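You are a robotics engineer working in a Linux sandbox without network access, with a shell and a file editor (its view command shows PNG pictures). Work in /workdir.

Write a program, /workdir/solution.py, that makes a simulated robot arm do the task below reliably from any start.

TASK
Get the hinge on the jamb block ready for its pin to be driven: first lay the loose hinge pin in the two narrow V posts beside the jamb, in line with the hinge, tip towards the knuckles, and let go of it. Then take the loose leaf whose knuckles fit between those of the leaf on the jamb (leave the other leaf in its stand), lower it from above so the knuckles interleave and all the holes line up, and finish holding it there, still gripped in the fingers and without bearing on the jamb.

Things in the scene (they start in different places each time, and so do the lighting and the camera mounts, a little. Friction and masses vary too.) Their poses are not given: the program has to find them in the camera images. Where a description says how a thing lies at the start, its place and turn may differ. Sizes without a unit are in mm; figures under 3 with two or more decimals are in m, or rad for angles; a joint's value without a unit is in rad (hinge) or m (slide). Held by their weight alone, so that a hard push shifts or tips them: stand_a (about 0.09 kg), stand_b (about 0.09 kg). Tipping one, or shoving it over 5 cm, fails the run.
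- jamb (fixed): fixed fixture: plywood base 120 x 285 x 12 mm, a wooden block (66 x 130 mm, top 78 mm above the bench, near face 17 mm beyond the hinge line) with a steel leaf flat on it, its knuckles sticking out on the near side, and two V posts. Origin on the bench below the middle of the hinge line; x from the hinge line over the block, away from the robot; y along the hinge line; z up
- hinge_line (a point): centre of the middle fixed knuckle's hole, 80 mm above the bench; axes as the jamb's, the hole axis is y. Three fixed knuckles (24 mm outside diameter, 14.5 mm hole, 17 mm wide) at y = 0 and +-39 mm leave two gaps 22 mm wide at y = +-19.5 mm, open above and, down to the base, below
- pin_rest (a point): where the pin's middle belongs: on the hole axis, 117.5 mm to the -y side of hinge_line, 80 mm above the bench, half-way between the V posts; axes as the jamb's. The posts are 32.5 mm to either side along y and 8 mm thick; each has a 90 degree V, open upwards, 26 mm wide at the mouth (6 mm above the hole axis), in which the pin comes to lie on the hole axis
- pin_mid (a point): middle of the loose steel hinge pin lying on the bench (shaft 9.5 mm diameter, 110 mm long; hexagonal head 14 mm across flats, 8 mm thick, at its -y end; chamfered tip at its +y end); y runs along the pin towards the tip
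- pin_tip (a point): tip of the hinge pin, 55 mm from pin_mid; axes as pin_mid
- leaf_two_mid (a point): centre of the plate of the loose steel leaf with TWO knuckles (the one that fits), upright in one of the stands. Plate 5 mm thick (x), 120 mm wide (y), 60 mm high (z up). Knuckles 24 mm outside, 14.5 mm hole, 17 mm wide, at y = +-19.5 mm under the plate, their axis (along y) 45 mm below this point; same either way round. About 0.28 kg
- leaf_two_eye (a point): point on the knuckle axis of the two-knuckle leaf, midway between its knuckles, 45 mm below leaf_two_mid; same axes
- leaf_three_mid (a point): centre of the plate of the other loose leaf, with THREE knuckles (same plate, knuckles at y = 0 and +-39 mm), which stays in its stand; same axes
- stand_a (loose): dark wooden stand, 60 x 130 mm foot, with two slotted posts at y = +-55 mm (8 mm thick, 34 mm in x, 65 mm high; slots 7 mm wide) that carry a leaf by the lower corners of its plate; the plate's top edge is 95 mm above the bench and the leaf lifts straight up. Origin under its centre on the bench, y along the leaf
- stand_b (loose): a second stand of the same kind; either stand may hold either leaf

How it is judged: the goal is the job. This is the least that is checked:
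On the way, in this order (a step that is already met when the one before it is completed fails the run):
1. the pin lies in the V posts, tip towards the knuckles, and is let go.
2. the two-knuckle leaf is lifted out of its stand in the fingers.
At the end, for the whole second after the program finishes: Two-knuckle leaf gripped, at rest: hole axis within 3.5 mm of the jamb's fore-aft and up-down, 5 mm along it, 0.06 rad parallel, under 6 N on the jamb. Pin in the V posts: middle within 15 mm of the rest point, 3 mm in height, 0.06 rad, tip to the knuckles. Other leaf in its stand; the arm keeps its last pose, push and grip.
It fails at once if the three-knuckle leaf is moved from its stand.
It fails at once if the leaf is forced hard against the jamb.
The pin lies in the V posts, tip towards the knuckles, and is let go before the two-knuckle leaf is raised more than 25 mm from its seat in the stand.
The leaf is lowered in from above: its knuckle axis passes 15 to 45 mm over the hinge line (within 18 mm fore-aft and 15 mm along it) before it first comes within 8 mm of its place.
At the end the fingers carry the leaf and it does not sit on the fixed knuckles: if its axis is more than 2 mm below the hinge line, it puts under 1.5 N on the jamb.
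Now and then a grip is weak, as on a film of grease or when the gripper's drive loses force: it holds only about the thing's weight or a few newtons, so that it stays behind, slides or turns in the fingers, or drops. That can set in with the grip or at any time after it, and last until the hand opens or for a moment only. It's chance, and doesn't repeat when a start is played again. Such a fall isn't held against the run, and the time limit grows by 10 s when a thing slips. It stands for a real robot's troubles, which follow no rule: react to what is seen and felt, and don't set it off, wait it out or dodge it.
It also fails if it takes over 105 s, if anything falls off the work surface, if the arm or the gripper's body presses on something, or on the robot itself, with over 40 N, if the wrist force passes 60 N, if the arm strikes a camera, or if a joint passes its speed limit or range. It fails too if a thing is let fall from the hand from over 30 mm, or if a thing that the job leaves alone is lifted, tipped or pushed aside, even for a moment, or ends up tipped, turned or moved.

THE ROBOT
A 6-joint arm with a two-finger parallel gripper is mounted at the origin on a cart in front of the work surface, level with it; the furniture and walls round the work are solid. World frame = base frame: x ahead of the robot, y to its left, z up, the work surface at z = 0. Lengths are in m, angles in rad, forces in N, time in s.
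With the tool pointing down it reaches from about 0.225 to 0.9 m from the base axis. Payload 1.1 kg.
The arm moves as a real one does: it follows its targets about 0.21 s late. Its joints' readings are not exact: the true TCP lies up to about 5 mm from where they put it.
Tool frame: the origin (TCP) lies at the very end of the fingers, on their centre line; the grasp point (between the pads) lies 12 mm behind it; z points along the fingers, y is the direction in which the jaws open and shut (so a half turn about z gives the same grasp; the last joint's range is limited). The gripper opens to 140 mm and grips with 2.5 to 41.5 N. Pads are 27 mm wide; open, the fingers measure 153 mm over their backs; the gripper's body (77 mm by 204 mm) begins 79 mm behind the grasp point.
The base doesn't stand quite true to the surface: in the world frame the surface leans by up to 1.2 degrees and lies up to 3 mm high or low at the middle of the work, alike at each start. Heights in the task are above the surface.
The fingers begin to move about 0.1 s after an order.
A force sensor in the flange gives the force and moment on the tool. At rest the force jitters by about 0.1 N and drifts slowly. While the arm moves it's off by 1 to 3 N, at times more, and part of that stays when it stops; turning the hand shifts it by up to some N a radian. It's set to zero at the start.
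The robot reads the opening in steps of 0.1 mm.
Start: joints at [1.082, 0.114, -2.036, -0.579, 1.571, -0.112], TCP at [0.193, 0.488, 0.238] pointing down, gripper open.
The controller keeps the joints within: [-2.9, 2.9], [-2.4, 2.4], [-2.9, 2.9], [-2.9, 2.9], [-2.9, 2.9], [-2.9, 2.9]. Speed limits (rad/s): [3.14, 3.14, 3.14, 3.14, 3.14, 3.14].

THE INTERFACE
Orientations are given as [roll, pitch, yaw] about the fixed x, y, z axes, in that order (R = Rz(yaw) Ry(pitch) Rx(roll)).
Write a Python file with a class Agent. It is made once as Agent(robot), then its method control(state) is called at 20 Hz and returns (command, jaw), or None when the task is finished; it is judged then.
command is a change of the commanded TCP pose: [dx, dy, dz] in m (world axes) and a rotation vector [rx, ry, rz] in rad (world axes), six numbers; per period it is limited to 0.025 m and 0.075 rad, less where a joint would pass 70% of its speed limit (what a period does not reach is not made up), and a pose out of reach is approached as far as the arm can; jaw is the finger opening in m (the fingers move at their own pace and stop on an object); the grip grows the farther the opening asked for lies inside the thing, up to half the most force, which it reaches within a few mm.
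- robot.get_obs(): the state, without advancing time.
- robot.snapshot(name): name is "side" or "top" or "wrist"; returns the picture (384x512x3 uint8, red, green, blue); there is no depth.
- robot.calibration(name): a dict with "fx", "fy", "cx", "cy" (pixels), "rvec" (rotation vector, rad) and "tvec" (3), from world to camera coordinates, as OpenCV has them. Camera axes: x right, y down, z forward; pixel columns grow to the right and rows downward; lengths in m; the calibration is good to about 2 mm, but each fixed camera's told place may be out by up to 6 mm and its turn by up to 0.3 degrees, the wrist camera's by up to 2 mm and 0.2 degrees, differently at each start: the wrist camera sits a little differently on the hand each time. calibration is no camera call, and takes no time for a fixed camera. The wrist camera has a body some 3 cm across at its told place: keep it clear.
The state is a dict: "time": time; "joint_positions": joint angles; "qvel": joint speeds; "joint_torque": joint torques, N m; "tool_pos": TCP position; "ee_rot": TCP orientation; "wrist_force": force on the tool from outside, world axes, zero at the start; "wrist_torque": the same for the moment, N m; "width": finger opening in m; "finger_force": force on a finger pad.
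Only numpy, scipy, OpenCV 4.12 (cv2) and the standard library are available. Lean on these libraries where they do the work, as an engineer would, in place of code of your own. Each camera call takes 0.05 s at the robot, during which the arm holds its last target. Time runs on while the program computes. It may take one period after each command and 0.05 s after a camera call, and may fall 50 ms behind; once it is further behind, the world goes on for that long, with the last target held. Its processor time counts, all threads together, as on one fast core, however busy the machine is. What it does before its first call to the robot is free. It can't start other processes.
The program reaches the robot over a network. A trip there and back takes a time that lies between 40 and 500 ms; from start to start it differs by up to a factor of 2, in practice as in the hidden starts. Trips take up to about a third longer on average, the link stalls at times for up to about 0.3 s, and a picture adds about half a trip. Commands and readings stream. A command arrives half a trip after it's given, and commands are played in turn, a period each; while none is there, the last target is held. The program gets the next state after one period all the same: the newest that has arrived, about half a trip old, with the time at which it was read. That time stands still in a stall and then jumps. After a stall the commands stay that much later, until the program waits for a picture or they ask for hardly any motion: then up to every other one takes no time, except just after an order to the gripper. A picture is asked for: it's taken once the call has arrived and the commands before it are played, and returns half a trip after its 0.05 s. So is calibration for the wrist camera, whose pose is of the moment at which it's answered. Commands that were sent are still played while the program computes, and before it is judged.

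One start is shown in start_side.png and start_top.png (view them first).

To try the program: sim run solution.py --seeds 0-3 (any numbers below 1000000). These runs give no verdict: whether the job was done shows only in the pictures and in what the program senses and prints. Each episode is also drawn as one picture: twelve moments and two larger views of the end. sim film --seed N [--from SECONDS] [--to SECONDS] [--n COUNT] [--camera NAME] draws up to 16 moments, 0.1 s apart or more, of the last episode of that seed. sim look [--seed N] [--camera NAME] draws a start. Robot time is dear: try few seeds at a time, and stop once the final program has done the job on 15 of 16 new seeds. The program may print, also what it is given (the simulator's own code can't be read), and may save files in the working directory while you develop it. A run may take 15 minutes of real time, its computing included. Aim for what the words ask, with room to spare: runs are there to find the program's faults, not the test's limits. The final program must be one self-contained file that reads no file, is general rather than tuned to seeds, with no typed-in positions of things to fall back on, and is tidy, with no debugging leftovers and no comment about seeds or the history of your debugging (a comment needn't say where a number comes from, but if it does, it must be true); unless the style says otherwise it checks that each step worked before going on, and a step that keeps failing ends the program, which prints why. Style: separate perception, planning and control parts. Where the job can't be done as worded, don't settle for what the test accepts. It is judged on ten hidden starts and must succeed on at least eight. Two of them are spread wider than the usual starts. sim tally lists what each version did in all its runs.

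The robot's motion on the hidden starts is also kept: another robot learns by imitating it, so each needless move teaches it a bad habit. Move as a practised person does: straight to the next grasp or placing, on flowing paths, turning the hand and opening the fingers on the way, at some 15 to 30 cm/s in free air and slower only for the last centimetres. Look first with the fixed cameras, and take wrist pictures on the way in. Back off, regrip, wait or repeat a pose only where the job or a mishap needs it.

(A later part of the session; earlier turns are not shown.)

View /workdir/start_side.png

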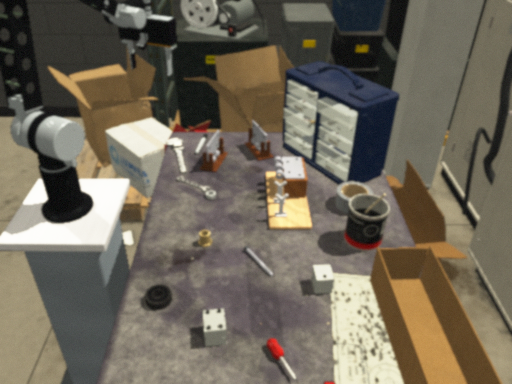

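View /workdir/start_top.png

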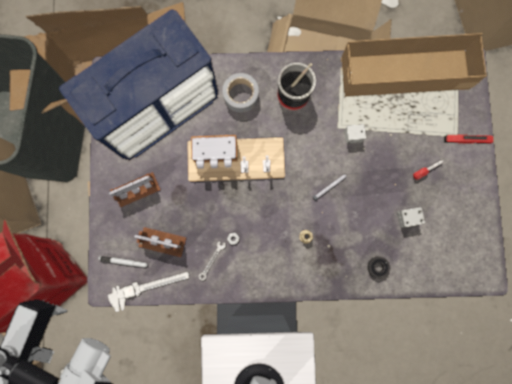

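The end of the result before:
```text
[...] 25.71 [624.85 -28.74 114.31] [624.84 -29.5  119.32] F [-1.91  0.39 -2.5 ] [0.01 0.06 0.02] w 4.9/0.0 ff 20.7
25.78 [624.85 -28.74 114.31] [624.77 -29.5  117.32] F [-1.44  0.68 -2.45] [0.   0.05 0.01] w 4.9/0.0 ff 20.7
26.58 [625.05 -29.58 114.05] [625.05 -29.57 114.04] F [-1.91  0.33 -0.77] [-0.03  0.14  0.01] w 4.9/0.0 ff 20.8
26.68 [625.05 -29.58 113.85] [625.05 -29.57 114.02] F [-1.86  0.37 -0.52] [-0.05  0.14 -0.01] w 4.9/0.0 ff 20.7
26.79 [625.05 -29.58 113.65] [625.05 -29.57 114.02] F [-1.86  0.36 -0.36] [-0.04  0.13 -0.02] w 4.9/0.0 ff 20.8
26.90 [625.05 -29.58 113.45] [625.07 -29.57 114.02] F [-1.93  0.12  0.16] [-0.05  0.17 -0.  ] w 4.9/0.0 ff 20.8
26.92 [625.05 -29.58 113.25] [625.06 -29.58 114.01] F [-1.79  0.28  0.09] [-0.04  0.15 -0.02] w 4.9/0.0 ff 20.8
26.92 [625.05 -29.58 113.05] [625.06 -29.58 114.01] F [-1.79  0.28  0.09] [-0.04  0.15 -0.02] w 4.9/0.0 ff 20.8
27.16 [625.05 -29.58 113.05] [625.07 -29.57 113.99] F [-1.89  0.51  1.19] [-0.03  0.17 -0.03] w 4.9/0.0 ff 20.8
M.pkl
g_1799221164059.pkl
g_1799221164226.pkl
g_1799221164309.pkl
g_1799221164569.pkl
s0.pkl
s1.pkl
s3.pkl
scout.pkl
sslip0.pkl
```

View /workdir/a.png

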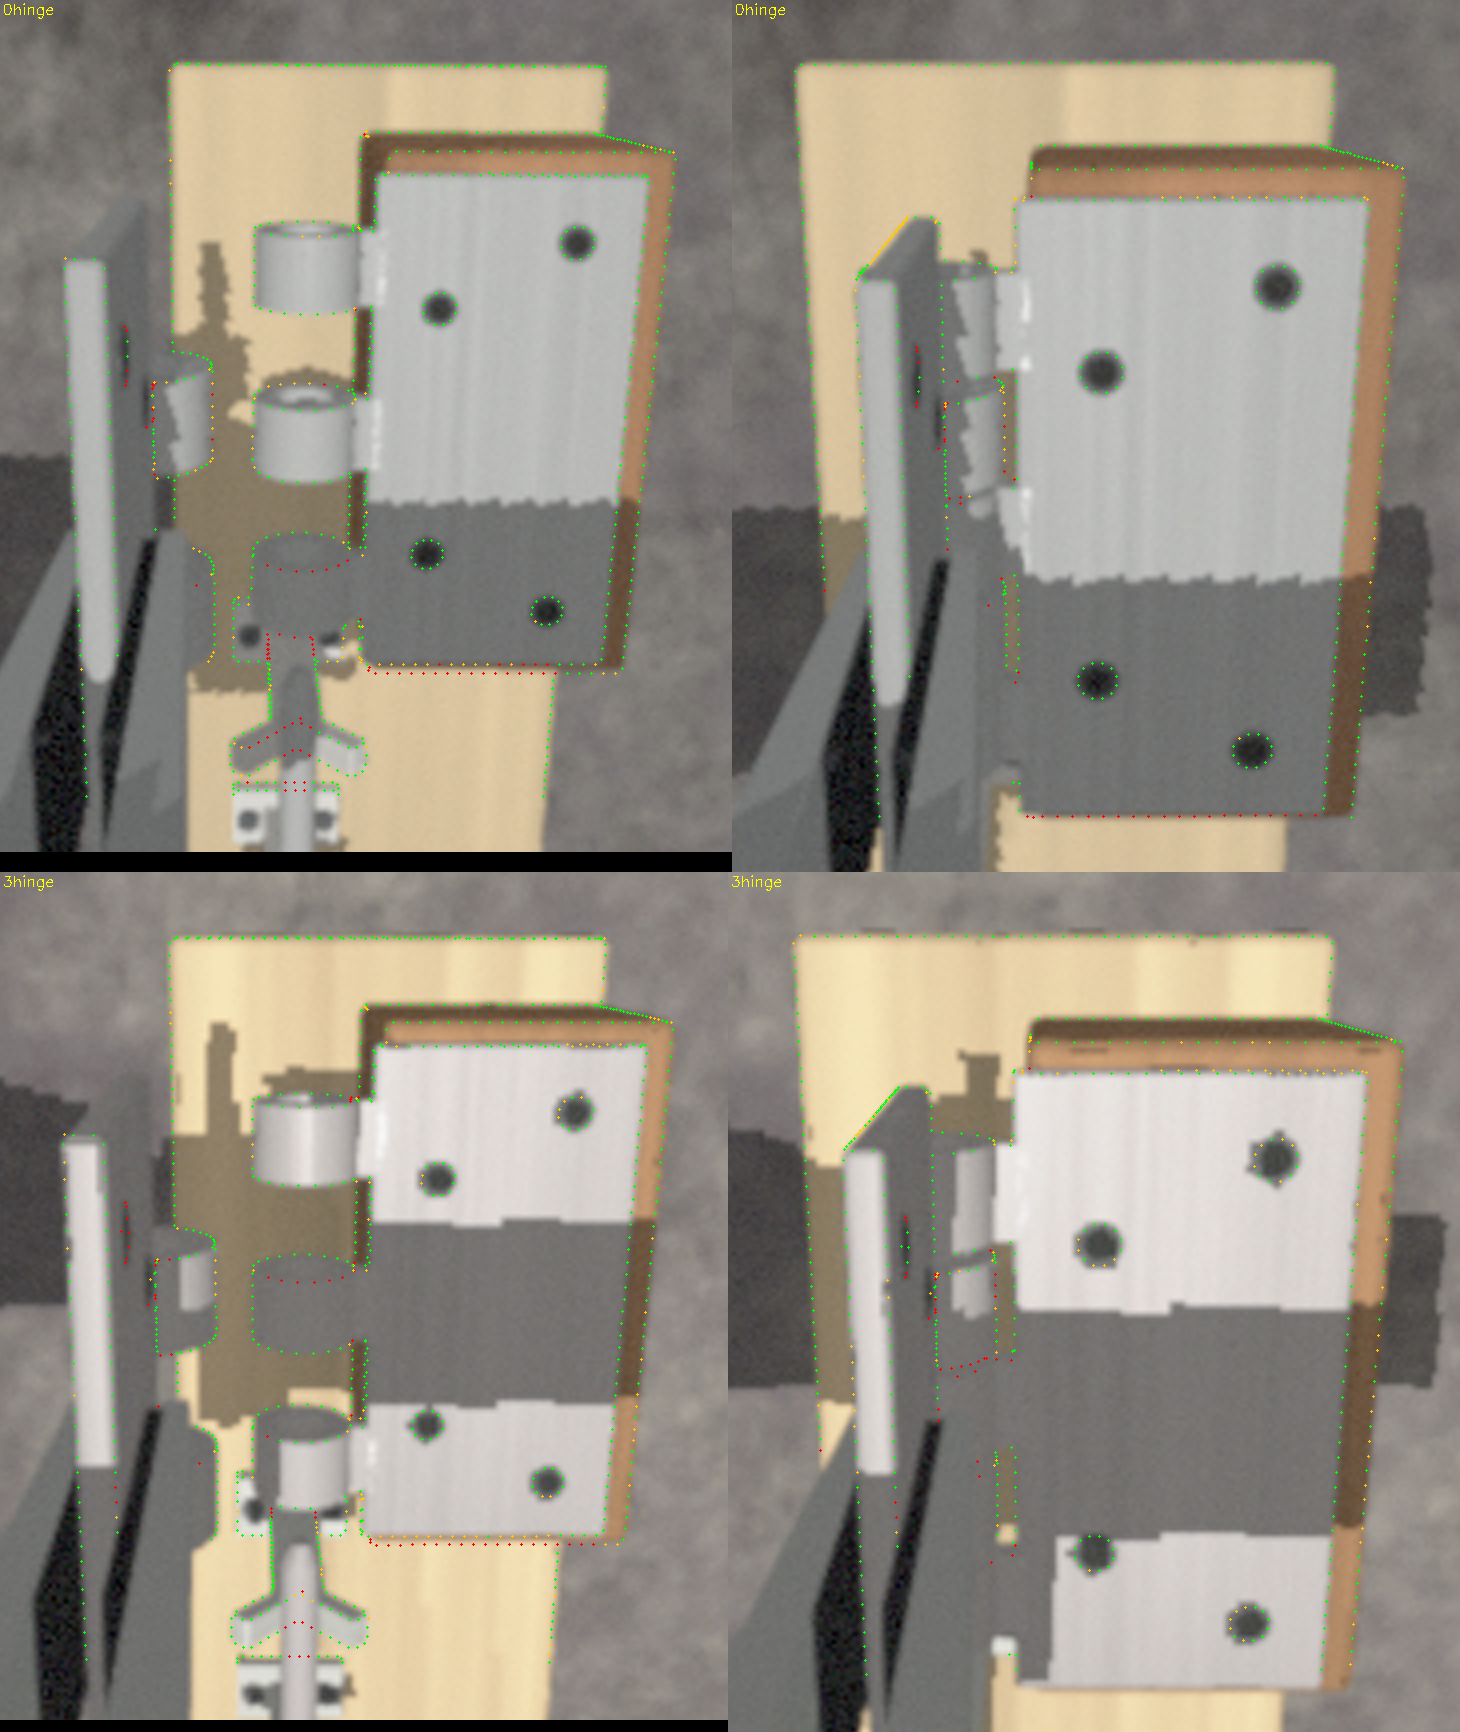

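```bash
cd /workdir; python3 lg.py 0 18.6 20.8 2; python3 lg.py 3 18.6 20.2 2; cat > t5.py <<'E'
exec(open('dev2.py').read())
ims=[]
g=pickle.load(open(sorted(glob.glob('data/g_*.pkl'))[2],'rb'));cal=g['top_cal']
for s in (10,11,17,20,23,24,25,36):
    im=cv2.imread(f'looks/top_{s}.png')[...,::-1].copy();v=View(im,cal,campose(cal))
    ch=BenchMap(v,0,.003);b,w=cv2.split(ch.looks-np.median(ch.looks[::4,::4],axis=(0,1)))
    m=((w<-.22)&(b<-.1)).astype(np.uint8)
    n,lab,st,_=cv2.connectedComponentsWithStats(cv2.morphologyEx(m,cv2.MORPH_CLOSE,np.ones((3,3),np.uint8)));k=1+st[1:,4].argmax()
    h=cv2.convexHull(np.argwhere(lab==k)[:,::-1].copy());o=ch.rgb[...,::-1].astype(np.uint8).copy();o[m>0]//=2;cv2.polylines(o,[h],True,(0,255,0))
    print(s,sorted(st[1:,4])[-3:],(ch.point(cv2.approxPolyDP(h,2,True)[:,0])[:,:2]*1e3).round().tolist());ims.append(cv2.resize(o[200:],None,fx=2,fy=2))
tile(ims)
# heights by triangulation of hand-picked points
d=pickle.load(open('data/scout.pkl','rb'));P={(p['name'],p['cam']):p for p in d['pics']}
cv2.imwrite('b.png',np.hstack([cv2.resize(P['start',c]['im'][y:y+260,x:x+300,::-1],None,fx=3,fy=3,interpolation=cv2.INTER_CUBIC) for c,x,y in (('top',50,0),('side',200,40))]))
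E
python3 t5.py
```

View /workdir/a.png

View /workdir/b.png

```text
[0.63, 5.59, 12.24, 16.98, 17.83, 23.48, 26.47]
18.61 [482.2  390.46  59.75] [488.4  397.75 116.86] F [-7.97 -1.64  0.15] [-0.07  0.27  0.01] w 26.2/24.0 ff 0.0
18.76 [482.2  390.46  58.05] [486.14 396.24 105.34] F [-7.51 -1.73  0.86] [-0.07  0.27  0.  ] w 24.0/24.0 ff 0.0
18.84 [482.2  390.46  57.69] [485.06 395.19  96.56] F [-8.01 -1.3  -0.03] [-0.09  0.27 -0.  ] w 24.0/24.0 ff 0.0
18.93 [482.2  390.46  57.68] [483.67 393.54  85.35] F [-7.38 -1.44 -0.66] [-0.06  0.29  0.01] w 24.0/24.0 ff 0.0
19.07 [482.2  390.46  57.68] [482.2  391.69  71.44] F [-8.45 -2.35 -0.39] [-0.08  0.29  0.02] w 24.0/24.0 ff 0.0
19.16 [482.2  390.46  57.68] [482.   391.05  65.3 ] F [-8.29 -1.91  0.02] [-0.08  0.29 -0.01] w 24.0/0.0 ff 0.0
19.28 [482.2  390.46  57.68] [482.16 390.73  60.73] F [-8.1  -1.79 -0.43] [-0.06  0.28  0.01] w 24.0/0.0 ff 0.0
19.38 [482.2  390.46  57.68] [482.29 390.66  59.19] F [-8.26 -2.   -0.49] [-0.09  0.29  0.  ] w 24.0/0.0 ff 0.0
19.43 [482.2  390.46  57.68] [482.33 390.65  58.86] F [-7.93 -1.96 -0.36] [-0.09  0.29 -0.01] w 24.0/0.0 ff 0.0
19.57 [482.2  390.46  57.68] [482.38 390.62  58.35] F [-7.51 -1.93  0.12] [-0.07  0.27 -0.  ] w 19.3/0.0 ff 0.0
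19.68 [482.2  390.46  57.73] [482.36 390.58  58.13] F [-8.17 -1.93  1.26] [-0.11  0.37 -0.  ] w 4.9/0.0 ff 20.7
19.74 [482.2  390.46  58.5 ] [482.38 390.59  58.14] F [-8.34 -2.2   1.55] [-0.15  0.41 -0.01] w 4.9/0.0 ff 20.7
19.84 [482.2  390.46  61.49] [482.38 390.59  58.12] F [-8.27 -2.1   2.17] [-0.19  0.45  0.01] w 4.9/0.0 ff 20.7
19.98 [482.2  390.46  68.79] [482.43 390.63  58.12] F [-8.6  -2.54  2.86] [-0.23  0.52 -0.01] w 4.9/0.0 ff 20.7
20.07 [482.2  390.46  80.92] [482.47 390.64  58.12] F [-8.63 -2.33  3.4 ] [-0.23  0.52 -0.  ] w 4.9/0.0 ff 20.7
20.18 [482.2  390.46  96.11] [482.47 390.65  58.11] F [-8.66 -2.34  3.53] [-0.25  0.55  0.  ] w 4.9/0.0 ff 20.7
20.25 [482.2  390.46 112.08] [482.47 390.65  58.11] F [-8.71 -2.31  3.6 ] [-0.22  0.53  0.  ] w 4.9/0.0 ff 20.7
20.38 [482.2  390.46 128.08] [481.6  390.09  58.19] F [-7.18 -1.9  -3.4 ] [-0.05  0.25 -0.  ] w 4.9/0.0 ff 20.7
20.46 [482.2  390.46 144.08] [480.48 389.35  59.85] F [-7.43 -1.67 -4.46] [-0.05  0.24 -0.01] w 4.9/0.0 ff 20.7
20.58 [482.2  390.46 160.08] [480.06 389.06  69.71] F [-7.31 -1.74 -4.15] [-0.05  0.27  0.01] w 4.9/0.0 ff 20.7
20.68 [482.57 389.1  175.28] [481.12 389.76  83.19] F [-7.18 -2.18 -4.7 ] [-0.06  0.27  0.01] w 4.9/0.0 ff 20.7
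20.77 [484.79 381.06 186.51] [481.77 390.2   97.12] F [-8.21 -2.16 -3.69] [-0.06  0.26 -0.01] w 4.9/0.0 ff 20.7
[0.7, 6.24, 11.37, 16.93, 17.75, 23.04, 25.96]
18.64 [641.39 185.97  56.74] [644.57 186.23 109.4 ] F [-0.33  0.38  0.11] [-0.01  0.01 -0.01] w 24.2/24.0 ff 0.0
18.68 [641.39 185.97  55.71] [644.15 186.19 104.68] F [-0.82  0.71 -0.29] [ 0.    0.01 -0.01] w 24.0/24.0 ff 0.0
18.78 [641.39 185.97  55.59] [642.9  186.04  91.37] F [-0.67  0.16 -0.62] [-0.01  0.02  0.02] w 24.0/24.0 ff 0.0
18.89 [641.39 185.97  55.59] [641.73 185.9   77.48] F [-0.35 -0.02 -0.52] [0.01 0.03 0.  ] w 24.0/24.0 ff 0.0
19.02 [641.39 185.97  55.59] [641.22 185.87  66.16] F [-0.88  0.31 -0.57] [-0.01  0.02  0.02] w 24.0/0.0 ff 0.0
19.14 [641.39 185.97  55.59] [641.34 185.92  60.09] F [-0.69 -0.   -0.99] [0.   0.02 0.01] w 24.0/0.0 ff 0.0
19.24 [641.39 185.97  55.59] [641.48 185.95  57.78] F [-0.84 -0.1   0.2 ] [0.01 0.02 0.  ] w 24.0/0.0 ff 0.0
19.34 [641.39 185.97  55.59] [641.58 185.97  56.79] F [-0.67 -0.16  0.31] [0.   0.03 0.02] w 24.0/0.0 ff 0.0
19.43 [641.39 185.97  55.59] [641.62 185.99  56.43] F [-0.92 -0.24  0.36] [-0.    0.02  0.  ] w 24.0/0.0 ff 0.0
19.52 [641.39 185.97  55.59] [641.59 185.98  56.16] F [-0.51 -0.28 -0.08] [-0.    0.01  0.01] w 18.0/0.0 ff 0.0
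19.64 [641.39 185.97  55.63] [641.56 185.99  55.97] F [-1.09 -0.47  1.01] [-0.04  0.1   0.01] w 4.9/0.0 ff 20.7
19.74 [641.39 185.97  56.4 ] [641.57 185.99  55.98] F [-0.89 -0.39  0.96] [-0.04  0.12 -0.  ] w 4.9/0.0 ff 20.7
19.77 [641.39 185.97  59.39] [641.56 185.98  55.97] F [-1.01 -0.53  0.94] [-0.04  0.11  0.  ] w 4.9/0.0 ff 20.7
19.85 [641.39 185.97  66.69] [641.58 185.99  55.97] F [-1.33 -0.64  1.94] [-0.06  0.23 -0.01] w 4.9/0.0 ff 20.7
20.02 [641.39 185.97  78.82] [641.59 185.98  55.95] F [-1.93 -0.46  2.91] [-0.09  0.35 -0.  ] w 4.9/0.0 ff 20.7
20.11 [641.39 185.97  94.01] [641.6  185.98  55.96] F [-2.28 -0.54  3.06] [-0.11  0.38 -0.  ] w 4.9/0.0 ff 20.7
10 [np.int32(13), np.int32(19), np.int32(4799)] [[869.0, 596.0], [857.0, 596.0], [716.0, 491.0], [671.0, 422.0], [683.0, 329.0], [755.0, 227.0], [896.0, 200.0], [896.0, 554.0]]
11 [np.int32(14), np.int32(30), np.int32(5450)] [[872.0, 566.0], [851.0, 563.0], [707.0, 464.0], [644.0, 374.0], [647.0, 332.0], [776.0, 134.0], [896.0, 143.0], [896.0, 524.0]]
17 [np.int32(13), np.int32(39), np.int32(4109)] [[881.0, 587.0], [731.0, 479.0], [713.0, 443.0], [803.0, 269.0], [896.0, 209.0], [896.0, 587.0]]
20 [np.int32(24), np.int32(55), np.int32(5145)] [[869.0, 593.0], [707.0, 482.0], [653.0, 395.0], [662.0, 350.0], [788.0, 173.0], [896.0, 191.0], [896.0, 551.0]]
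23 [np.int32(29), np.int32(3987)] [[896.0, 578.0], [746.0, 479.0], [680.0, 392.0], [689.0, 338.0], [824.0, 122.0], [896.0, 200.0]]
24 [np.int32(4), np.int32(23), np.int32(4416)] [[896.0, 566.0], [767.0, 488.0], [728.0, 452.0], [695.0, 395.0], [677.0, 332.0], [833.0, 98.0], [896.0, 185.0]]
25 [np.int32(8), np.int32(80), np.int32(3885)] [[890.0, 575.0], [740.0, 473.0], [698.0, 410.0], [767.0, 245.0], [896.0, 194.0]]
36 [np.int32(5), np.int32(17), np.int32(5490)] [[863.0, 554.0], [839.0, 548.0], [698.0, 443.0], [659.0, 383.0], [647.0, 326.0], [800.0, 95.0], [896.0, 137.0], [896.0, 503.0]]
```

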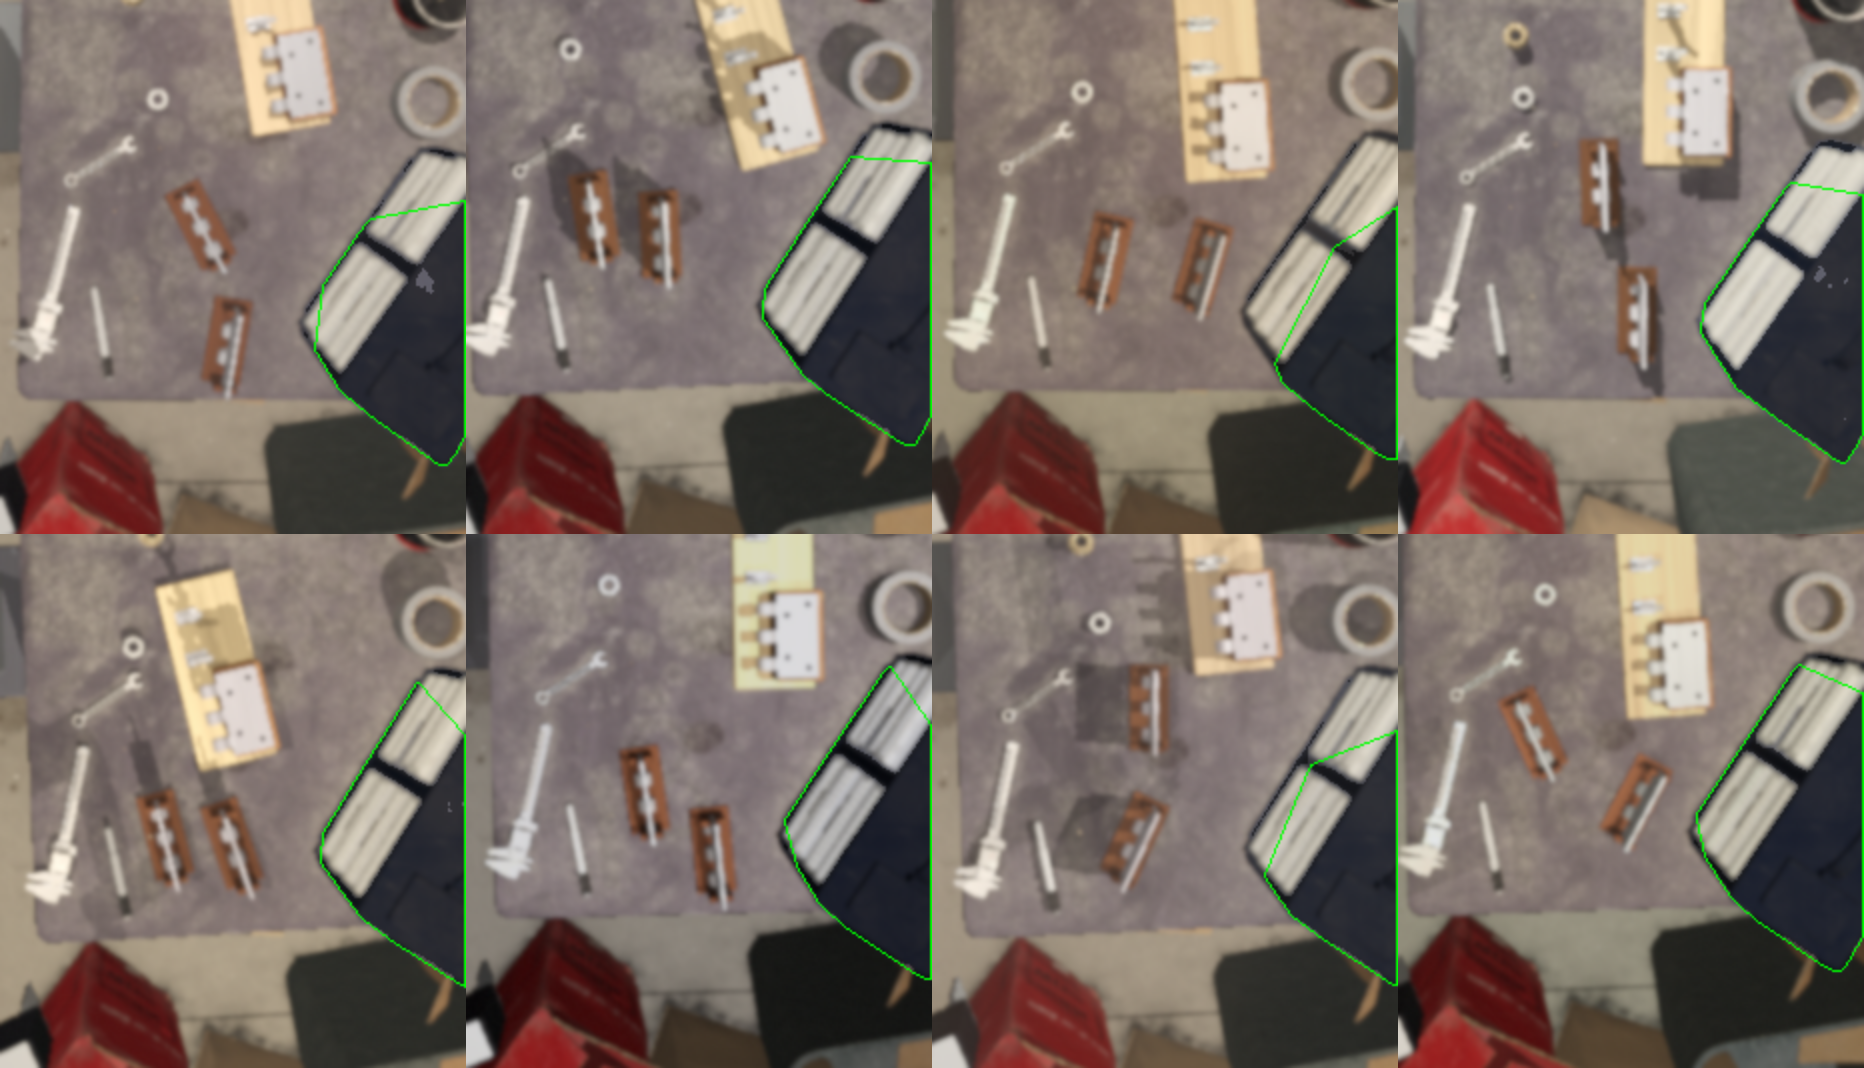

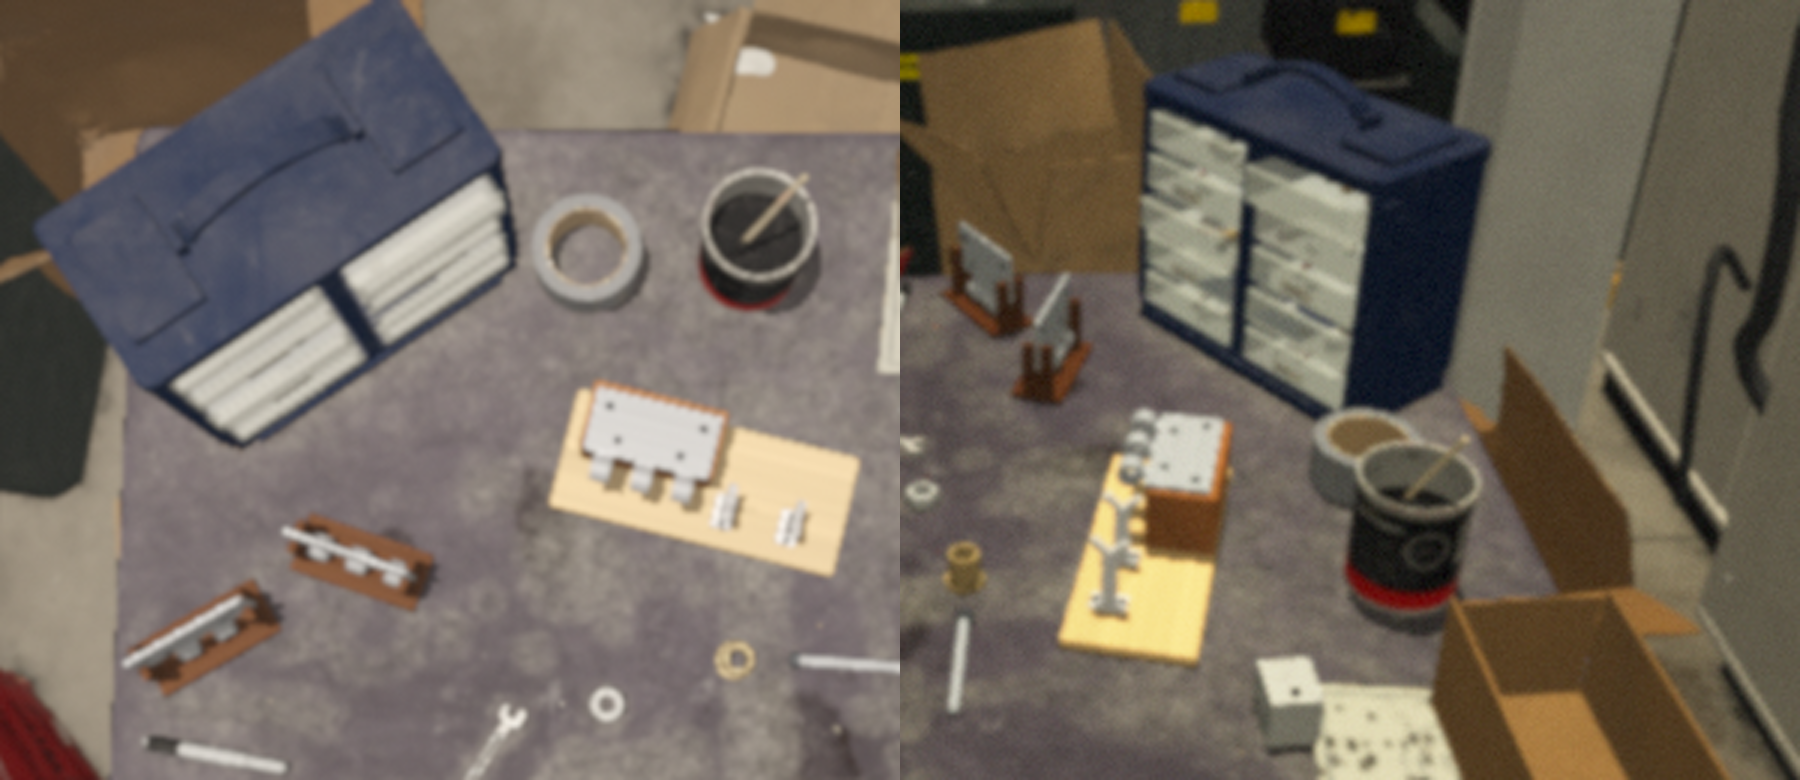

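```bash
cd /workdir; cat > t6.py <<'E'
exec(open('dev2.py').read())
d=pickle.load(open('data/scout.pkl','rb'));P={(p['name'],p['cam']):p for p in d['pics']}
def Pm(c): return np.array([[c['fx'],0,c['cx']],[0,c['fy'],c['cy']],[0,0,1]])@frame(c['tvec'],c['rvec'])[:3]
A,B=Pm(P['start','top']['cal']),Pm(P['start','side']['cal'])
for n,a,b in [('FLt',(140,385),(1145,85)),('FRt',(500,155),(1372,185)),('BRt',(385,-5),(1490,140)),('FLb',(240,445),(1142,315)),('FRb',(515,262),(1340,430)),('stick',(805,176),(1466,437)),('potnear',(757,283),(1357,480))]:
    X=cv2.triangulatePoints(A,B,np.array([a[0]/3+50-.33,a[1]/3-.33]),np.array([(b[0]-900)/3+200-.33,b[1]/3+40-.33])).ravel();print(n,X[:3]/X[3]*1e3)
E
python3 t6.py
cat > t4.py <<'E'
exec(open('dev2.py').read())
import sys
for s in sys.argv[1].split(','):
  d=pickle.load(open(f'data/s{s}.pkl','rb'));ims=[]
  for n in d['notes']:
    if n['name'] not in('hinge',): continue
    p=d['pics'][n['pic']];v=WristView(p['im'],d['wrist'],inv(n['tool'])@n['cam'],n['tool'],p['obs']['width'])
    L=Body(LEAF_TWO,v.tool@inv(LEAF_GRIP));O=[Body(JAMB,n['jamb']),*v.hand];o=[]
    for sp in [(.1*MM,.01,.01,.1,.001,.001),(.1*MM,.01,.01,.003,.001,.001),(.01*MM,.01,.01,.003,.0001,.0001)]:
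        b,q=refine(v,L,O,L.pose,sp);o+=[show(inv(L.pose)@b.pose)[:4],round(q,2)]
    print(s,*o)
E
python3 t4.py 0,1,3
```

```text
FLt [666.62 373.72 290.68]
FRt [853.22  91.87 289.19]
BRt [988.43 186.21 292.04]
FLb [671.75 371.49   7.45]
FRb [855.17 101.16  12.14]
stick [ 881.93 -166.86  177.65]
potnear [ 807.08 -130.43  111.24]
0 [ 0.01  0.69 -2.85  0.26] 0.84 [-0.02  0.61 -3.13  0.11] 0.84 [-0.    0.65 -2.96  0.12] 0.84
0 [-0.01  0.7  -2.73  0.29] 0.89 [-0.03  0.64 -2.81  0.11] 0.89 [-0.    0.69 -2.58  0.11] 0.87
1 [-0.   -0.38 -0.5   0.4 ] 0.78 [-0.03 -0.54 -1.05  0.17] 0.79 [-0.   -0.48 -0.87  0.18] 0.79
1 [ 0.01 -0.33  0.02  0.54] 0.87 [-0.02 -0.53 -0.18  0.15] 0.87 [-0.   -0.48  0.01  0.16] 0.87
3 [-0.02  0.27  0.53  0.15] 0.83 [-0.03  0.21  0.31  0.06] 0.83 [-0.    0.25  0.46  0.07] 0.82
3 [-0.02 -0.1   0.31  0.45] 0.81 [-0.01 -0.15  0.58  0.1 ] 0.82 [-0.   -0.12  0.72  0.1 ] 0.81
```

```bash
cd /workdir; python3 - <<'E'
s=open('src/1_models.py').read()
s=s.replace('''    """The fingers without their pads, and the gripper's body, in the tool frame."""
    parts = [(box((-38.5, 38.5), (-102, 102), (-150, -120)), BLACK), (box((-38.5, 27), (-102, 102), (-120, -91)), BLACK)]''','''    """The fingers without their pads, the gripper's body and the wrist camera, in the tool frame."""
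    parts = [(box((-38.5, 38.5), (-102, 102), (-175, -91)), BLACK), (box((61, 101), (-2, 38), (-195, -155)), BLACK)]''')
s=s.replace("PIN_THICKNESS, PLATE","CABINET_HEIGHT = 0.29\nPIN_THICKNESS, PLATE")
open('src/1_models.py','w').write(s)

s=open('src/2_fit.py').read()
s=s.replace('''    def trace(self, pixels, bodies):
        """Depth and expected looks at the pixels."""
        rays = np.c_[(pixels - self.centre) / self.focal, np.ones(len(pixels))] @ self.pose[:3, :3].T
''','''    def rays(self, pixels):
        """World directions through the pixels, of unit depth."""
        return np.c_[(pixels - self.centre) / self.focal, np.ones(len(pixels))] @ self.pose[:3, :3].T

    def trace(self, pixels, bodies):
        """Depth and expected looks at the pixels."""
        rays = self.rays(pixels)
''')
open('src/2_fit.py','w').write(s)

s=open('src/3_top.py').read()
s=s.replace('''def two_knuckle_evidence''','''def find_cabinet(view):
    """The tall drawer cabinet, from its blue top: a list with one body, or none."""
    brightness, warmth = cv2.split(view.looks - np.median(BenchMap(view, 0, 0.02).looks, axis=(0, 1)))
    blue = cv2.medianBlur(np.uint8((warmth < -0.25) & (brightness < 0)), 5)
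    blue = cv2.morphologyEx(blue, cv2.MORPH_OPEN, cv2.getStructuringElement(cv2.MORPH_ELLIPSE, (15, 15)))
    contours = cv2.findContours(blue, cv2.RETR_EXTERNAL, cv2.CHAIN_APPROX_SIMPLE)[0]
    if not contours:
        return []
    rays = view.rays(max(contours, key=cv2.contourArea)[:, 0])
    top = view.origin + rays * (CABINET_HEIGHT - view.origin[2]) / rays[:, 2:]
    footprint = cv2.boxPoints(cv2.minAreaRect(np.float32(top[:, :2] / MM)))
    corners = np.array([(x, y, z) for x, y in footprint for z in (0, CABINET_HEIGHT / MM)], float)
    return [Body(Model([(corners, BLACK)], 8 * MM), np.eye(4))]


def two_knuckle_evidence''')
open('src/3_top.py','w').write(s)

s=open('src/4_wrist.py').read()
s=s[:s.index("def measure_held(")]+'''def measure_held(view, held, others, slides):
    """Where a gripped body is now. It can only have slid, by one of `slides` or so, and turned between the pads."""
    others = [*others, *view.hand]
    in_pad_plane = (0.1 * MM, 0.01, max(1 * MM, abs(slides).max() / 3), 0.1, 0.001, 0.001)
    found, support = refine(view, held, others, held.pose, in_pad_plane)
    if support < 0.7:
        pivot = view.tool @ frame((0, 0, -0.01))
        for turn in (0, -0.45, 0.45):
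            rival = held.at(pivot @ frame(rotvec=(0, turn, 0)) @ inv(pivot) @ held.pose)
            rival = search(view, rival, others, grid(0, span(0.015, 0.001), slides, span(0.24, 0.03)))
            rival, rival_support = refine(view, rival, others, rival.pose, in_pad_plane)
            if rival_support > support + 0.05:
                found, support = rival, rival_support
    return found, support


'''
s=s.replace("stand.pose @ LEAF_SEAT)], 0.018,","stand.pose @ LEAF_SEAT)], 0.015,")
open('src/4_wrist.py','w').write(s)

s=open('src/5_plan.py').read()
a=s.index('def transfer(');b=s.index('def approach(')
s=s[:a]+'''def clearance(hand, poses, obstacles):
    """The least gap between the hand, at any of the poses, and the obstacles."""
    hands = [Body(hand, pose) for pose in poses]
    return min((min(hand.gap(other), other.gap(hand)) for hand in hands for other in obstacles), default=np.inf)


def transfer(start, goal, tall_things, height=CRUISE_HEIGHT):
    """Legs that rise to a safe height, cross over and ease down on the goal, bowing towards the base if need be."""
    if norm(goal[:2, 3] - start[:2, 3]) < 0.03:
        return [(at_height(start, goal[2, 3]), BRISK), (goal, BRISK)]
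    up, over = waypoint(at_height(start, height)), waypoint(at_height(raised(goal, 5 * MM), height))

    def legs(bow):
        middle, near = (up + over) / 2, over + (up - over) * min(0.3, 0.025 / norm(over[:3] - up[:3]))
        middle[:2] *= 1 - bow / norm(middle[:2])
        crossing = [(up, BRISK), (middle, FAST), (near, FAST), (over, BRISK)]
        return [(from_euler(point[:3], point[3:]), speed) for point, speed in crossing] + approach(goal, 5 * MM)

    return first_clear([legs(bow) for bow in (0, 0.04, 0.08, 0.12)], 0.012,
                       lambda legs: clearance(OPEN_HAND, smooth_path(start, legs)[::3], tall_things))


def first_clear(options, margin, gap_of):
    """The first option whose gap is at least the margin, or else the one with the widest gap."""
    gaps = []
    for option in options:
        gaps.append(gap_of(option))
        if gaps[-1] >= margin:
            break
    return options[np.argmax(gaps)]


'''+s[b:]
a=s.index('def pin_grasp(');b=s.index('def hand_for(')
s=s[:a]+'''def pin_grasp(tool, pin, jamb):
    """The hand pose for gripping the pin the way round the hand is now, moved along the pin if the jamb is in the way."""
    grip = min((PIN_GRIP, PIN_GRIP @ HALF_TURN), key=lambda grip: norm(twist(inv(tool) @ pin.pose @ grip)[3:]))
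    level = frame(rotvec=-twist(PIN_ON_BENCH)[3:])
    grasps = [pin.pose @ frame((0, shift * MM, 0)) @ level @ grip for shift in (0, -8, 10, 20)]
    grasp = first_clear(grasps, 2 * MM, lambda grasp: clearance(NARROW_HAND, [grasp], [jamb]))
    if clearance(NARROW_HAND, [grasp], [jamb]) < -1 * MM:
        raise Mishap("the pin lies too close to the jamb for the fingers")
    return grasp


def choose_leaf_grip(leaf_pose, tall_things, low_things):
    """The hand in the leaf's frame: upright if there is room, or else leaning along the plate, away from what is tall."""
    leans = [(0, 0), (0.2, 0), (0.35, 0), (0.5, 0), (0.5, 0.012), (0.6, 0.015), (0.65, 0.03)]
    grips = [frame((0, -side * shift, 0)) @ frame(LEAF_GRIP[:3, 3], (side * lean, 0, 0)) @ FINGERS_DOWN
             for lean, shift in leans for side in (1, -1)]
    return first_clear(grips, 0.016, lambda grip: min(clearance(NARROW_HAND, [leaf_pose @ grip], tall_things),
                                                      clearance(NARROW_HAND, [leaf_pose @ grip], low_things) + 0.008))


'''+s[b:]
s=s.replace("WRIST_RANGE =","""LOOK_OPENING, GRASP_OPENING = 0.06, 0.024
OPEN_HAND, NARROW_HAND = fingers_model(LOOK_OPENING), fingers_model(GRASP_OPENING)
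WRIST_RANGE =""")
open('src/5_plan.py','w').write(s)

s=open('src/6_ctl.py').read()
s=s.replace('''        """Let the arm catch up with its target and take a wrist picture. Later moves count from there."""
        yield from self.hold(settle)
        picture = self.robot.snapshot("wrist")
        self.state = self.robot.get_obs()
        self.target = self.pose
''','''        """Let the arm catch up with its target and take a wrist picture."""
        yield from self.hold(settle)
        picture = self.robot.snapshot("wrist")
        self.state = self.robot.get_obs()
''')
a=s.index('TRIES = 4');b=s.index('class Agent')
s=s[:a]+'''TRIES = 4
LOOK_HEIGHT = 0.065     # above a grasp
AIM_HEIGHT = 0.8 * MM   # of the knuckle axis over the hinge line: the middle of what is free of contact
SEATED = -3 * MM        # the same when the plate sits on the fixed knuckles
LEAF_SLIDES = np.arange(-0.036, 0.007, 0.003)


class Job:
    """The steps of the job and what is known of the scene."""

    def __init__(self, arm):
        self.arm = arm
        view = arm.overhead_view()
        self.jamb = self.jamb_from_above = find_jamb(view)
        self.stands, self.tall_things = find_stands(view), find_cabinet(view)
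        self.pin = find_pin(view, self.stands)
        self.overhead_error = np.eye(4)     # takes what the overhead camera finds to where the arm finds it
        self.leaf_grip = choose_leaf_grip(self.stands[0].pose @ LEAF_SEAT, self.tall_things, self.low_things())
        self.first_look = True

    def run(self):
        yield from self.persist(self.pin_step)
        yield from self.persist(self.leaf_step)

    def persist(self, step):
        for tries_left in reversed(range(TRIES)):
            try:
                return (yield from step())
            except Mishap as mishap:
                if not tries_left:
                    raise
                print(f"Trying again: {mishap}.")

    def low_things(self):
        return [self.jamb, Body(LEAF_THREE, self.stands[1].pose @ LEAF_SEAT)]

    def travel(self, goal, jaw):
        """Take the empty hand to the goal, letting go of nothing on the way."""
        arm = self.arm
        arm.jaw = arm.jaw or GRASP_OPENING
        if norm(twist(inv(arm.target) @ goal) / (np.ones(6) * 0.005)) > 1:
            yield from arm.move(transfer(arm.target, goal, self.tall_things), jaw)

    def look(self):
        """A wrist view. The first one also shows how the camera sits on the hand and where the arm's target is."""
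        arm = self.arm
        view = yield from arm.wrist_view()
        if self.first_look:
            arm.mount, self.first_look = calibrate_mount(view), False
            arm.target, view.pose = view.tool, view.tool @ arm.mount
        return view

    def adopt_jamb(self, jamb):
        """Move what was found from above by as much as the wrist camera moves and tilts the jamb."""
        tilt = np.cross((0, 0, 1), jamb.pose[:3, 2])
        error = frame(jamb.position, tilt) @ frame(-self.jamb_from_above.position)
        change = error @ inv(self.overhead_error)
        self.stands = [stand.at(change @ stand.pose) for stand in self.stands]
        self.tall_things = [thing.at(change @ thing.pose) for thing in self.tall_things]
        self.jamb, self.overhead_error = jamb, error

    # ---- The pin ----

    def pin_step(self):
        """Lay the pin, and check it from above once the arm is out of the way, over the leaf."""
        if self.pin is not None:
            in_hand = yield from self.pick_pin()
            yield from self.lay_pin(in_hand)
        yield from self.travel(self.over_leaf(), LOOK_OPENING)
        view = self.arm.overhead_view()
        if not pin_lies_in_posts(view, self.jamb_from_above):
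            pin = find_pin(view, self.stands)
            self.pin = pin.at(self.overhead_error @ pin.pose)
            raise Mishap("the pin is not in the posts")

    def pick_pin(self):
        """Returns the pin's pose in the tool frame."""
        arm, pin, self.pin = self.arm, self.pin, None
        yield from self.travel(raised(pin.pose @ choose_pin_grip(arm.target, pin, self.jamb), LOOK_HEIGHT), LOOK_OPENING)
        pin = measure_pin((yield from self.look()), pin, self.jamb)
        grasp = pin_grasp(arm.target, pin, self.jamb)
        self.pin, arm.jaw = pin, GRASP_OPENING
        yield from arm.lower(approach(grasp))
        yield from arm.grip(PIN_THICKNESS, "pin")
        return inv(arm.pose) @ pin.pose

    def lay_pin(self, in_hand):
        arm, start, self.pin = self.arm, self.arm.target, None
        over = raised(hand_for(self.jamb.pose @ PIN_REST, in_hand), 0.04)
        lost_at = yield from arm.carry(lift_off(start) + transfer(start, over, self.tall_things))
        if lost_at is None:
            view = yield from self.look()
            lost_at = None if arm.holding else view.tool
        if lost_at is not None:
            yield from self.look_for_pin(lost_at)
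            raise Mishap("the pin slipped out of the fingers")
        pin = Body(PIN, view.tool @ in_hand)
        self.adopt_jamb(measure_jamb(view, self.jamb, pin, 0.018))
        pin, _ = measure_held(view, pin, [self.jamb], np.zeros(1))
        place = raised(self.jamb.pose @ PIN_REST, 2.5 * MM)
        yield from arm.lower(approach(hand_for(place, inv(view.tool) @ pin.pose)))
        yield from arm.release(GRASP_OPENING)

    def look_for_pin(self, lost_at):
        """Look down where the pin was lost. If it is not seen there, the overhead camera has to find it."""
        self.arm.jaw = 0.1
        yield from self.travel(at_height(lost_at, CRUISE_HEIGHT), 0.1)
        with contextlib.suppress(Mishap):
            self.pin = find_pin((yield from self.look()), self.stands)

    # ---- The leaf ----

    def over_leaf(self):
        return raised(self.stands[0].pose @ LEAF_SEAT @ self.leaf_grip, LOOK_HEIGHT)

    def leaf_step(self):
        yield from self.pick_leaf()
        yield from self.insert_leaf()
        yield from self.true_up()

    def pick_leaf(self):
        arm = self.arm
        yield from self.travel(self.over_leaf(), LOOK_OPENING)
        view = yield from self.look()
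        stand, leaf = measure_leaf_in_stand(view, self.stands[0])
        if leaf is None:
            raise Mishap("the leaf is not in its stand")
        self.stands[0] = stand
        if two_knuckle_evidence(view, leaf.pose, [stand, *view.hand]) < 0:
            self.stands.reverse()
            self.leaf_grip = choose_leaf_grip(self.stands[0].pose @ LEAF_SEAT, self.tall_things, self.low_things())
            raise Mishap("this is the leaf with three knuckles")
        arm.jaw = GRASP_OPENING
        if (yield from arm.lower(approach(leaf.pose @ self.leaf_grip))):
            raise Mishap("the fingers met something on the way to the leaf")
        yield from arm.grip(PLATE_THICKNESS, "leaf")
        self.in_hand = inv(self.leaf_grip)

    def hand_at_hinge(self, height, aside=0.0):
        return hand_for(leaf_place(self.jamb, height) @ frame((aside, 0, 0)), self.in_hand)

    def insert_leaf(self):
        """Carry the leaf high enough to clear everything should it slide, look, and lower it between the knuckles."""
        arm, start = self.arm, self.arm.target
        legs = lift_off(start) + transfer(start, self.hand_at_hinge(0.062, -0.03), self.tall_things, start[2, 3] + 0.135)
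        if (yield from arm.carry(legs)) is not None:
            raise Mishap("the leaf slipped out of the fingers")
        yield from self.look_at_hinge(0.006)
        yield from arm.lower([(self.hand_at_hinge(0.038), BRISK / 2)] + approach(self.hand_at_hinge(AIM_HEIGHT), 0.025, GENTLE))

    def look_at_hinge(self, doubt):
        """Measure the jamb and the leaf in one picture. Returns how far the knuckles have slipped in the fingers."""
        view = yield from self.look()
        if not self.arm.holding:
            raise Mishap("the leaf slipped out of the fingers")
        before = Body(LEAF_TWO, view.tool @ self.in_hand)
        self.jamb = measure_jamb(view, self.jamb, before, doubt)
        leaf, _ = measure_held(view, before, [self.jamb], LEAF_SLIDES)
        self.in_hand = inv(view.tool) @ leaf.pose
        return norm(apply(leaf.pose, LEAF_EYE[:3, 3]) - apply(before.pose, LEAF_EYE[:3, 3]))

    def true_up(self):
        yield from self.look_at_hinge(0)


class Agent:
    def __init__(self, robot):
        self.arm = Arm(robot)
        self.commands = self.run()

    def run(self):
        try:
            yield from Job(self.arm).run()
            print("Done: the pin lies in the posts and the leaf is held in line with the hinge.")
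        except Mishap as mishap:
            print(f"Stopped: {mishap}.")

    def control(self, state):
        self.arm.state = state
        return next(self.commands, None)
'''
s=s.replace('''    def carry(self, legs, name):
        """Follow the legs with a thing in the fingers, and come to a stop if it is lost."""''','''    def carry(self, legs):
        """Follow the legs with a thing in the fingers. If it is lost, stop and return the hand's pose at the time."""''')
s=s.replace('''                for ahead in (0, 1, 1, 2, 2):
                    yield self.step(path[min(count + ahead, len(path) - 1)])
                raise Mishap(f"the {name} slipped out of the fingers")
            yield self.step(pose)
''','''                lost_at, last = self.pose, waypoint(self.target)
                for share in np.cumsum([0.8, 0.6, 0.4, 0.2]):
                    yield self.step(from_euler(*np.split(last + share * (waypoint(pose) - last), 2)))
                return lost_at
            yield self.step(pose)
        return None
''').replace('''        path = smooth_path(self.target, legs)
        for count, pose in enumerate(path):
            if not''','''        for pose in smooth_path(self.target, legs):
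            if not''')
open('src/6_ctl.py','w').write(s)
s=open('src/0_head.py').read().replace("import itertools","import contextlib\nimport itertools");open('src/0_head.py','w').write(s)
s=open('wrap.py').read()
s=s.replace("slip=int(r[1]),","s=r[1],").replace("Fz=REC","lag=(v.tool[:3,3]-REC['log'][-1][1][:3,3])*1e3,Fz=REC")
s=s.replace("_hook('measure_held',_held)","_hook('measure_held',_held)\n_hook('choose_leaf_grip',lambda r,L,t,l:print('leafgrip',show(r),'gap %.0f'%(clearance(NARROW_HAND,[L@r],t)*1e3)))")
s=s.replace("        if c is None:\n","        if c is None or len(REC['log'])%150==0 and 0:\n")
open('wrap.py','w').write(s)
E
cat > t7.py <<'E'
exec(open('dev2.py').read())
g=pickle.load(open(sorted(glob.glob('data/g_*.pkl'))[2],'rb'));cal=g['top_cal']
for s in range(10,40):
    im=cv2.imread(f'looks/top_{s}.png')[...,::-1].copy();v=View(im,cal,campose(cal))
    t=time.time();C=find_cabinet(v);t1=time.time()-t;S=find_stands(v);J=find_jamb(v);P=C[0].model.points;o=[]
    for a,b in (S,S[::-1]):
        t=time.time();r=choose_leaf_grip(a.pose@LEAF_SEAT,C,[J,Body(LEAF_THREE,b.pose@LEAF_SEAT)]);o+=[show(r)[[1,4]],round(clearance(NARROW_HAND,[a.pose@LEAF_SEAT@r],C)*1e3),round(time.time()-t,2)]
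    print(s,round(t1,2),np.array(cv2.minAreaRect(np.float32(P[:,:2]*1e3))[1]),P[P[:,0].argmin(),:2]*1e3,*o,show(find_pin(v,S).pose)[:2])
E
python3 t7.py
```

```text
10 0.01 [162.57 333.32] [636.96 375.44] [ 0.   11.46] 23 0.01 [0. 0.] 66 0.0 [ 445.67 -248.7 ]
11 0.01 [165.61 340.19] [631.96 358.03] [0. 0.] 127 0.0 [0. 0.] 60 0.0 [ 340.65 -216.23]
12 0.0 [166.82 333.74] [647.73 356.43] [0. 0.] 19 0.0 [0. 0.] 102 0.0 [ 438.96 -277.52]
13 0.0 [163.34 339.91] [650.65 359.27] [0. 0.] 23 0.0 [ 0.   11.46] 16 0.01 [ 489.2  -302.32]
14 0.01 [163.64 340.03] [623.92 367.86] [0. 0.] 55 0.0 [  0.   -11.46] 28 0.0 [ 380.43 -236.02]
15 0.0 [166.56 341.86] [644.46 361.43] [0. 0.] 82 0.0 [0. 0.] 31 0.0 [ 435.61 -317.21]
16 0.0 [166.58 334.77] [644.11 348.74] [0. 0.] 38 0.0 [0. 0.] 93 0.0 [ 547.62 -180.15]
17 0.01 [171.08 346.88] [647.43 366.8 ] [0. 0.] 94 0.0 [-30.   -37.24] -2 0.02 [ 427.45 -278.07]
18 0.0 [159.59 329.63] [638.99 345.42] [0. 0.] 78 0.0 [30.   37.24] 22 0.02 [ 504.55 -258.37]
19 0.01 [161.58 331.35] [632.21 361.42] [0. 0.] 73 0.0 [12.   28.65] 21 0.01 [ 574.94 -255.45]
20 0.0 [164.07 336.71] [635.94 371.42] [0. 0.] 87 0.0 [-30.   -37.24] 17 0.02 [ 480.7  -353.71]
21 0.0 [160.99 332.74] [635.05 364.9 ] [0. 0.] 61 0.0 [-15.   -34.38] 23 0.01 [ 416.44 -297.04]
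22 0.01 [166.87 334.65] [624.5  349.45] [ 0.   20.05] 21 0.01 [0. 0.] 17 0.0 [ 453.72 -261.9 ]
23 0.01 [166.13 334.14] [659.56 366.4 ] [  0.   -11.46] 21 0.0 [0. 0.] 92 0.0 [ 509.65 -309.81]
24 0.0 [171.78 342.36] [648.89 351.74] [0. 0.] 68 0.0 [15.   34.38] 24 0.02 [ 412.94 -217.97]
25 0.0 [164.78 335.95] [656.87 364.17] [0. 0.] 38 0.0 [0. 0.] 84 0.0 [ 381.07 -267.66]
26 0.0 [163.67 334.24] [634.19 364.14] [0. 0.] 70 0.0 [-12.   -28.65] 21 0.01 [ 555.28 -249.54]
27 0.01 [167.98 334.23] [656.1  363.34] [ 0.   11.46] 29 0.01 [0. 0.] 105 0.0 [ 553.58 -276.09]
28 0.0 [169.89 343.52] [636.96 386.22] [0. 0.] 59 0.0 [0. 0.] 88 0.0 [ 400.53 -217.67]
29 0.0 [164.52 335.95] [625.31 355.52] [0. 0.] 116 0.0 [  0.   -28.65] 16 0.01 [ 426.66 -367.97]
30 0.01 [160.65 330.36] [661.88 343.84] [0. 0.] 21 0.0 [  0.   -11.46] 26 0.0 [ 391.79 -203.46]
31 0.01 [167.62 336.98] [646.34 362.28] [-15.   -34.38] 19 0.02 [0. 0.] 99 0.0 [ 517.32 -206.66]
32 0.01 [168.47 339.05] [634.38 368.96] [0. 0.] 44 0.0 [  0.   -20.05] 22 0.01 [ 423.09 -340.46]
33 0.0 [163.09 333.3 ] [615.92 347.13] [  0.   -28.65] 18 0.01 [0. 0.] 60 0.0 [ 467.83 -259.74]
34 0.0 [168.59 342.24] [641.04 369.16] [0. 0.] 64 0.0 [  0.   -20.05] 19 0.01 [ 413.39 -321.94]
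35 0.01 [165.18 338.69] [642.87 364.18] [0. 0.] 87 0.0 [30.   37.24] 30 0.02 [ 481.15 -279.58]
36 0.0 [165.43 337.91] [627.32 348.05] [15.   34.38] 18 0.02 [0. 0.] 122 0.0 [ 539.46 -173.26]
37 0.0 [169.   337.68] [633.86 349.83] [-15.   -34.38] 22 0.02 [0. 0.] 88 0.0 [ 511.27 -307.43]
38 0.0 [168.18 340.61] [630.56 358.13] [0. 0.] 24 0.0 [0. 0.] 95 0.0 [ 547.1  -220.91]
39 0.0 [168.5  337.02] [641.99 348.98] [0. 0.] 101 0.0 [-30.   -37.24] 14 0.02 [ 532.97 -283.26]
```

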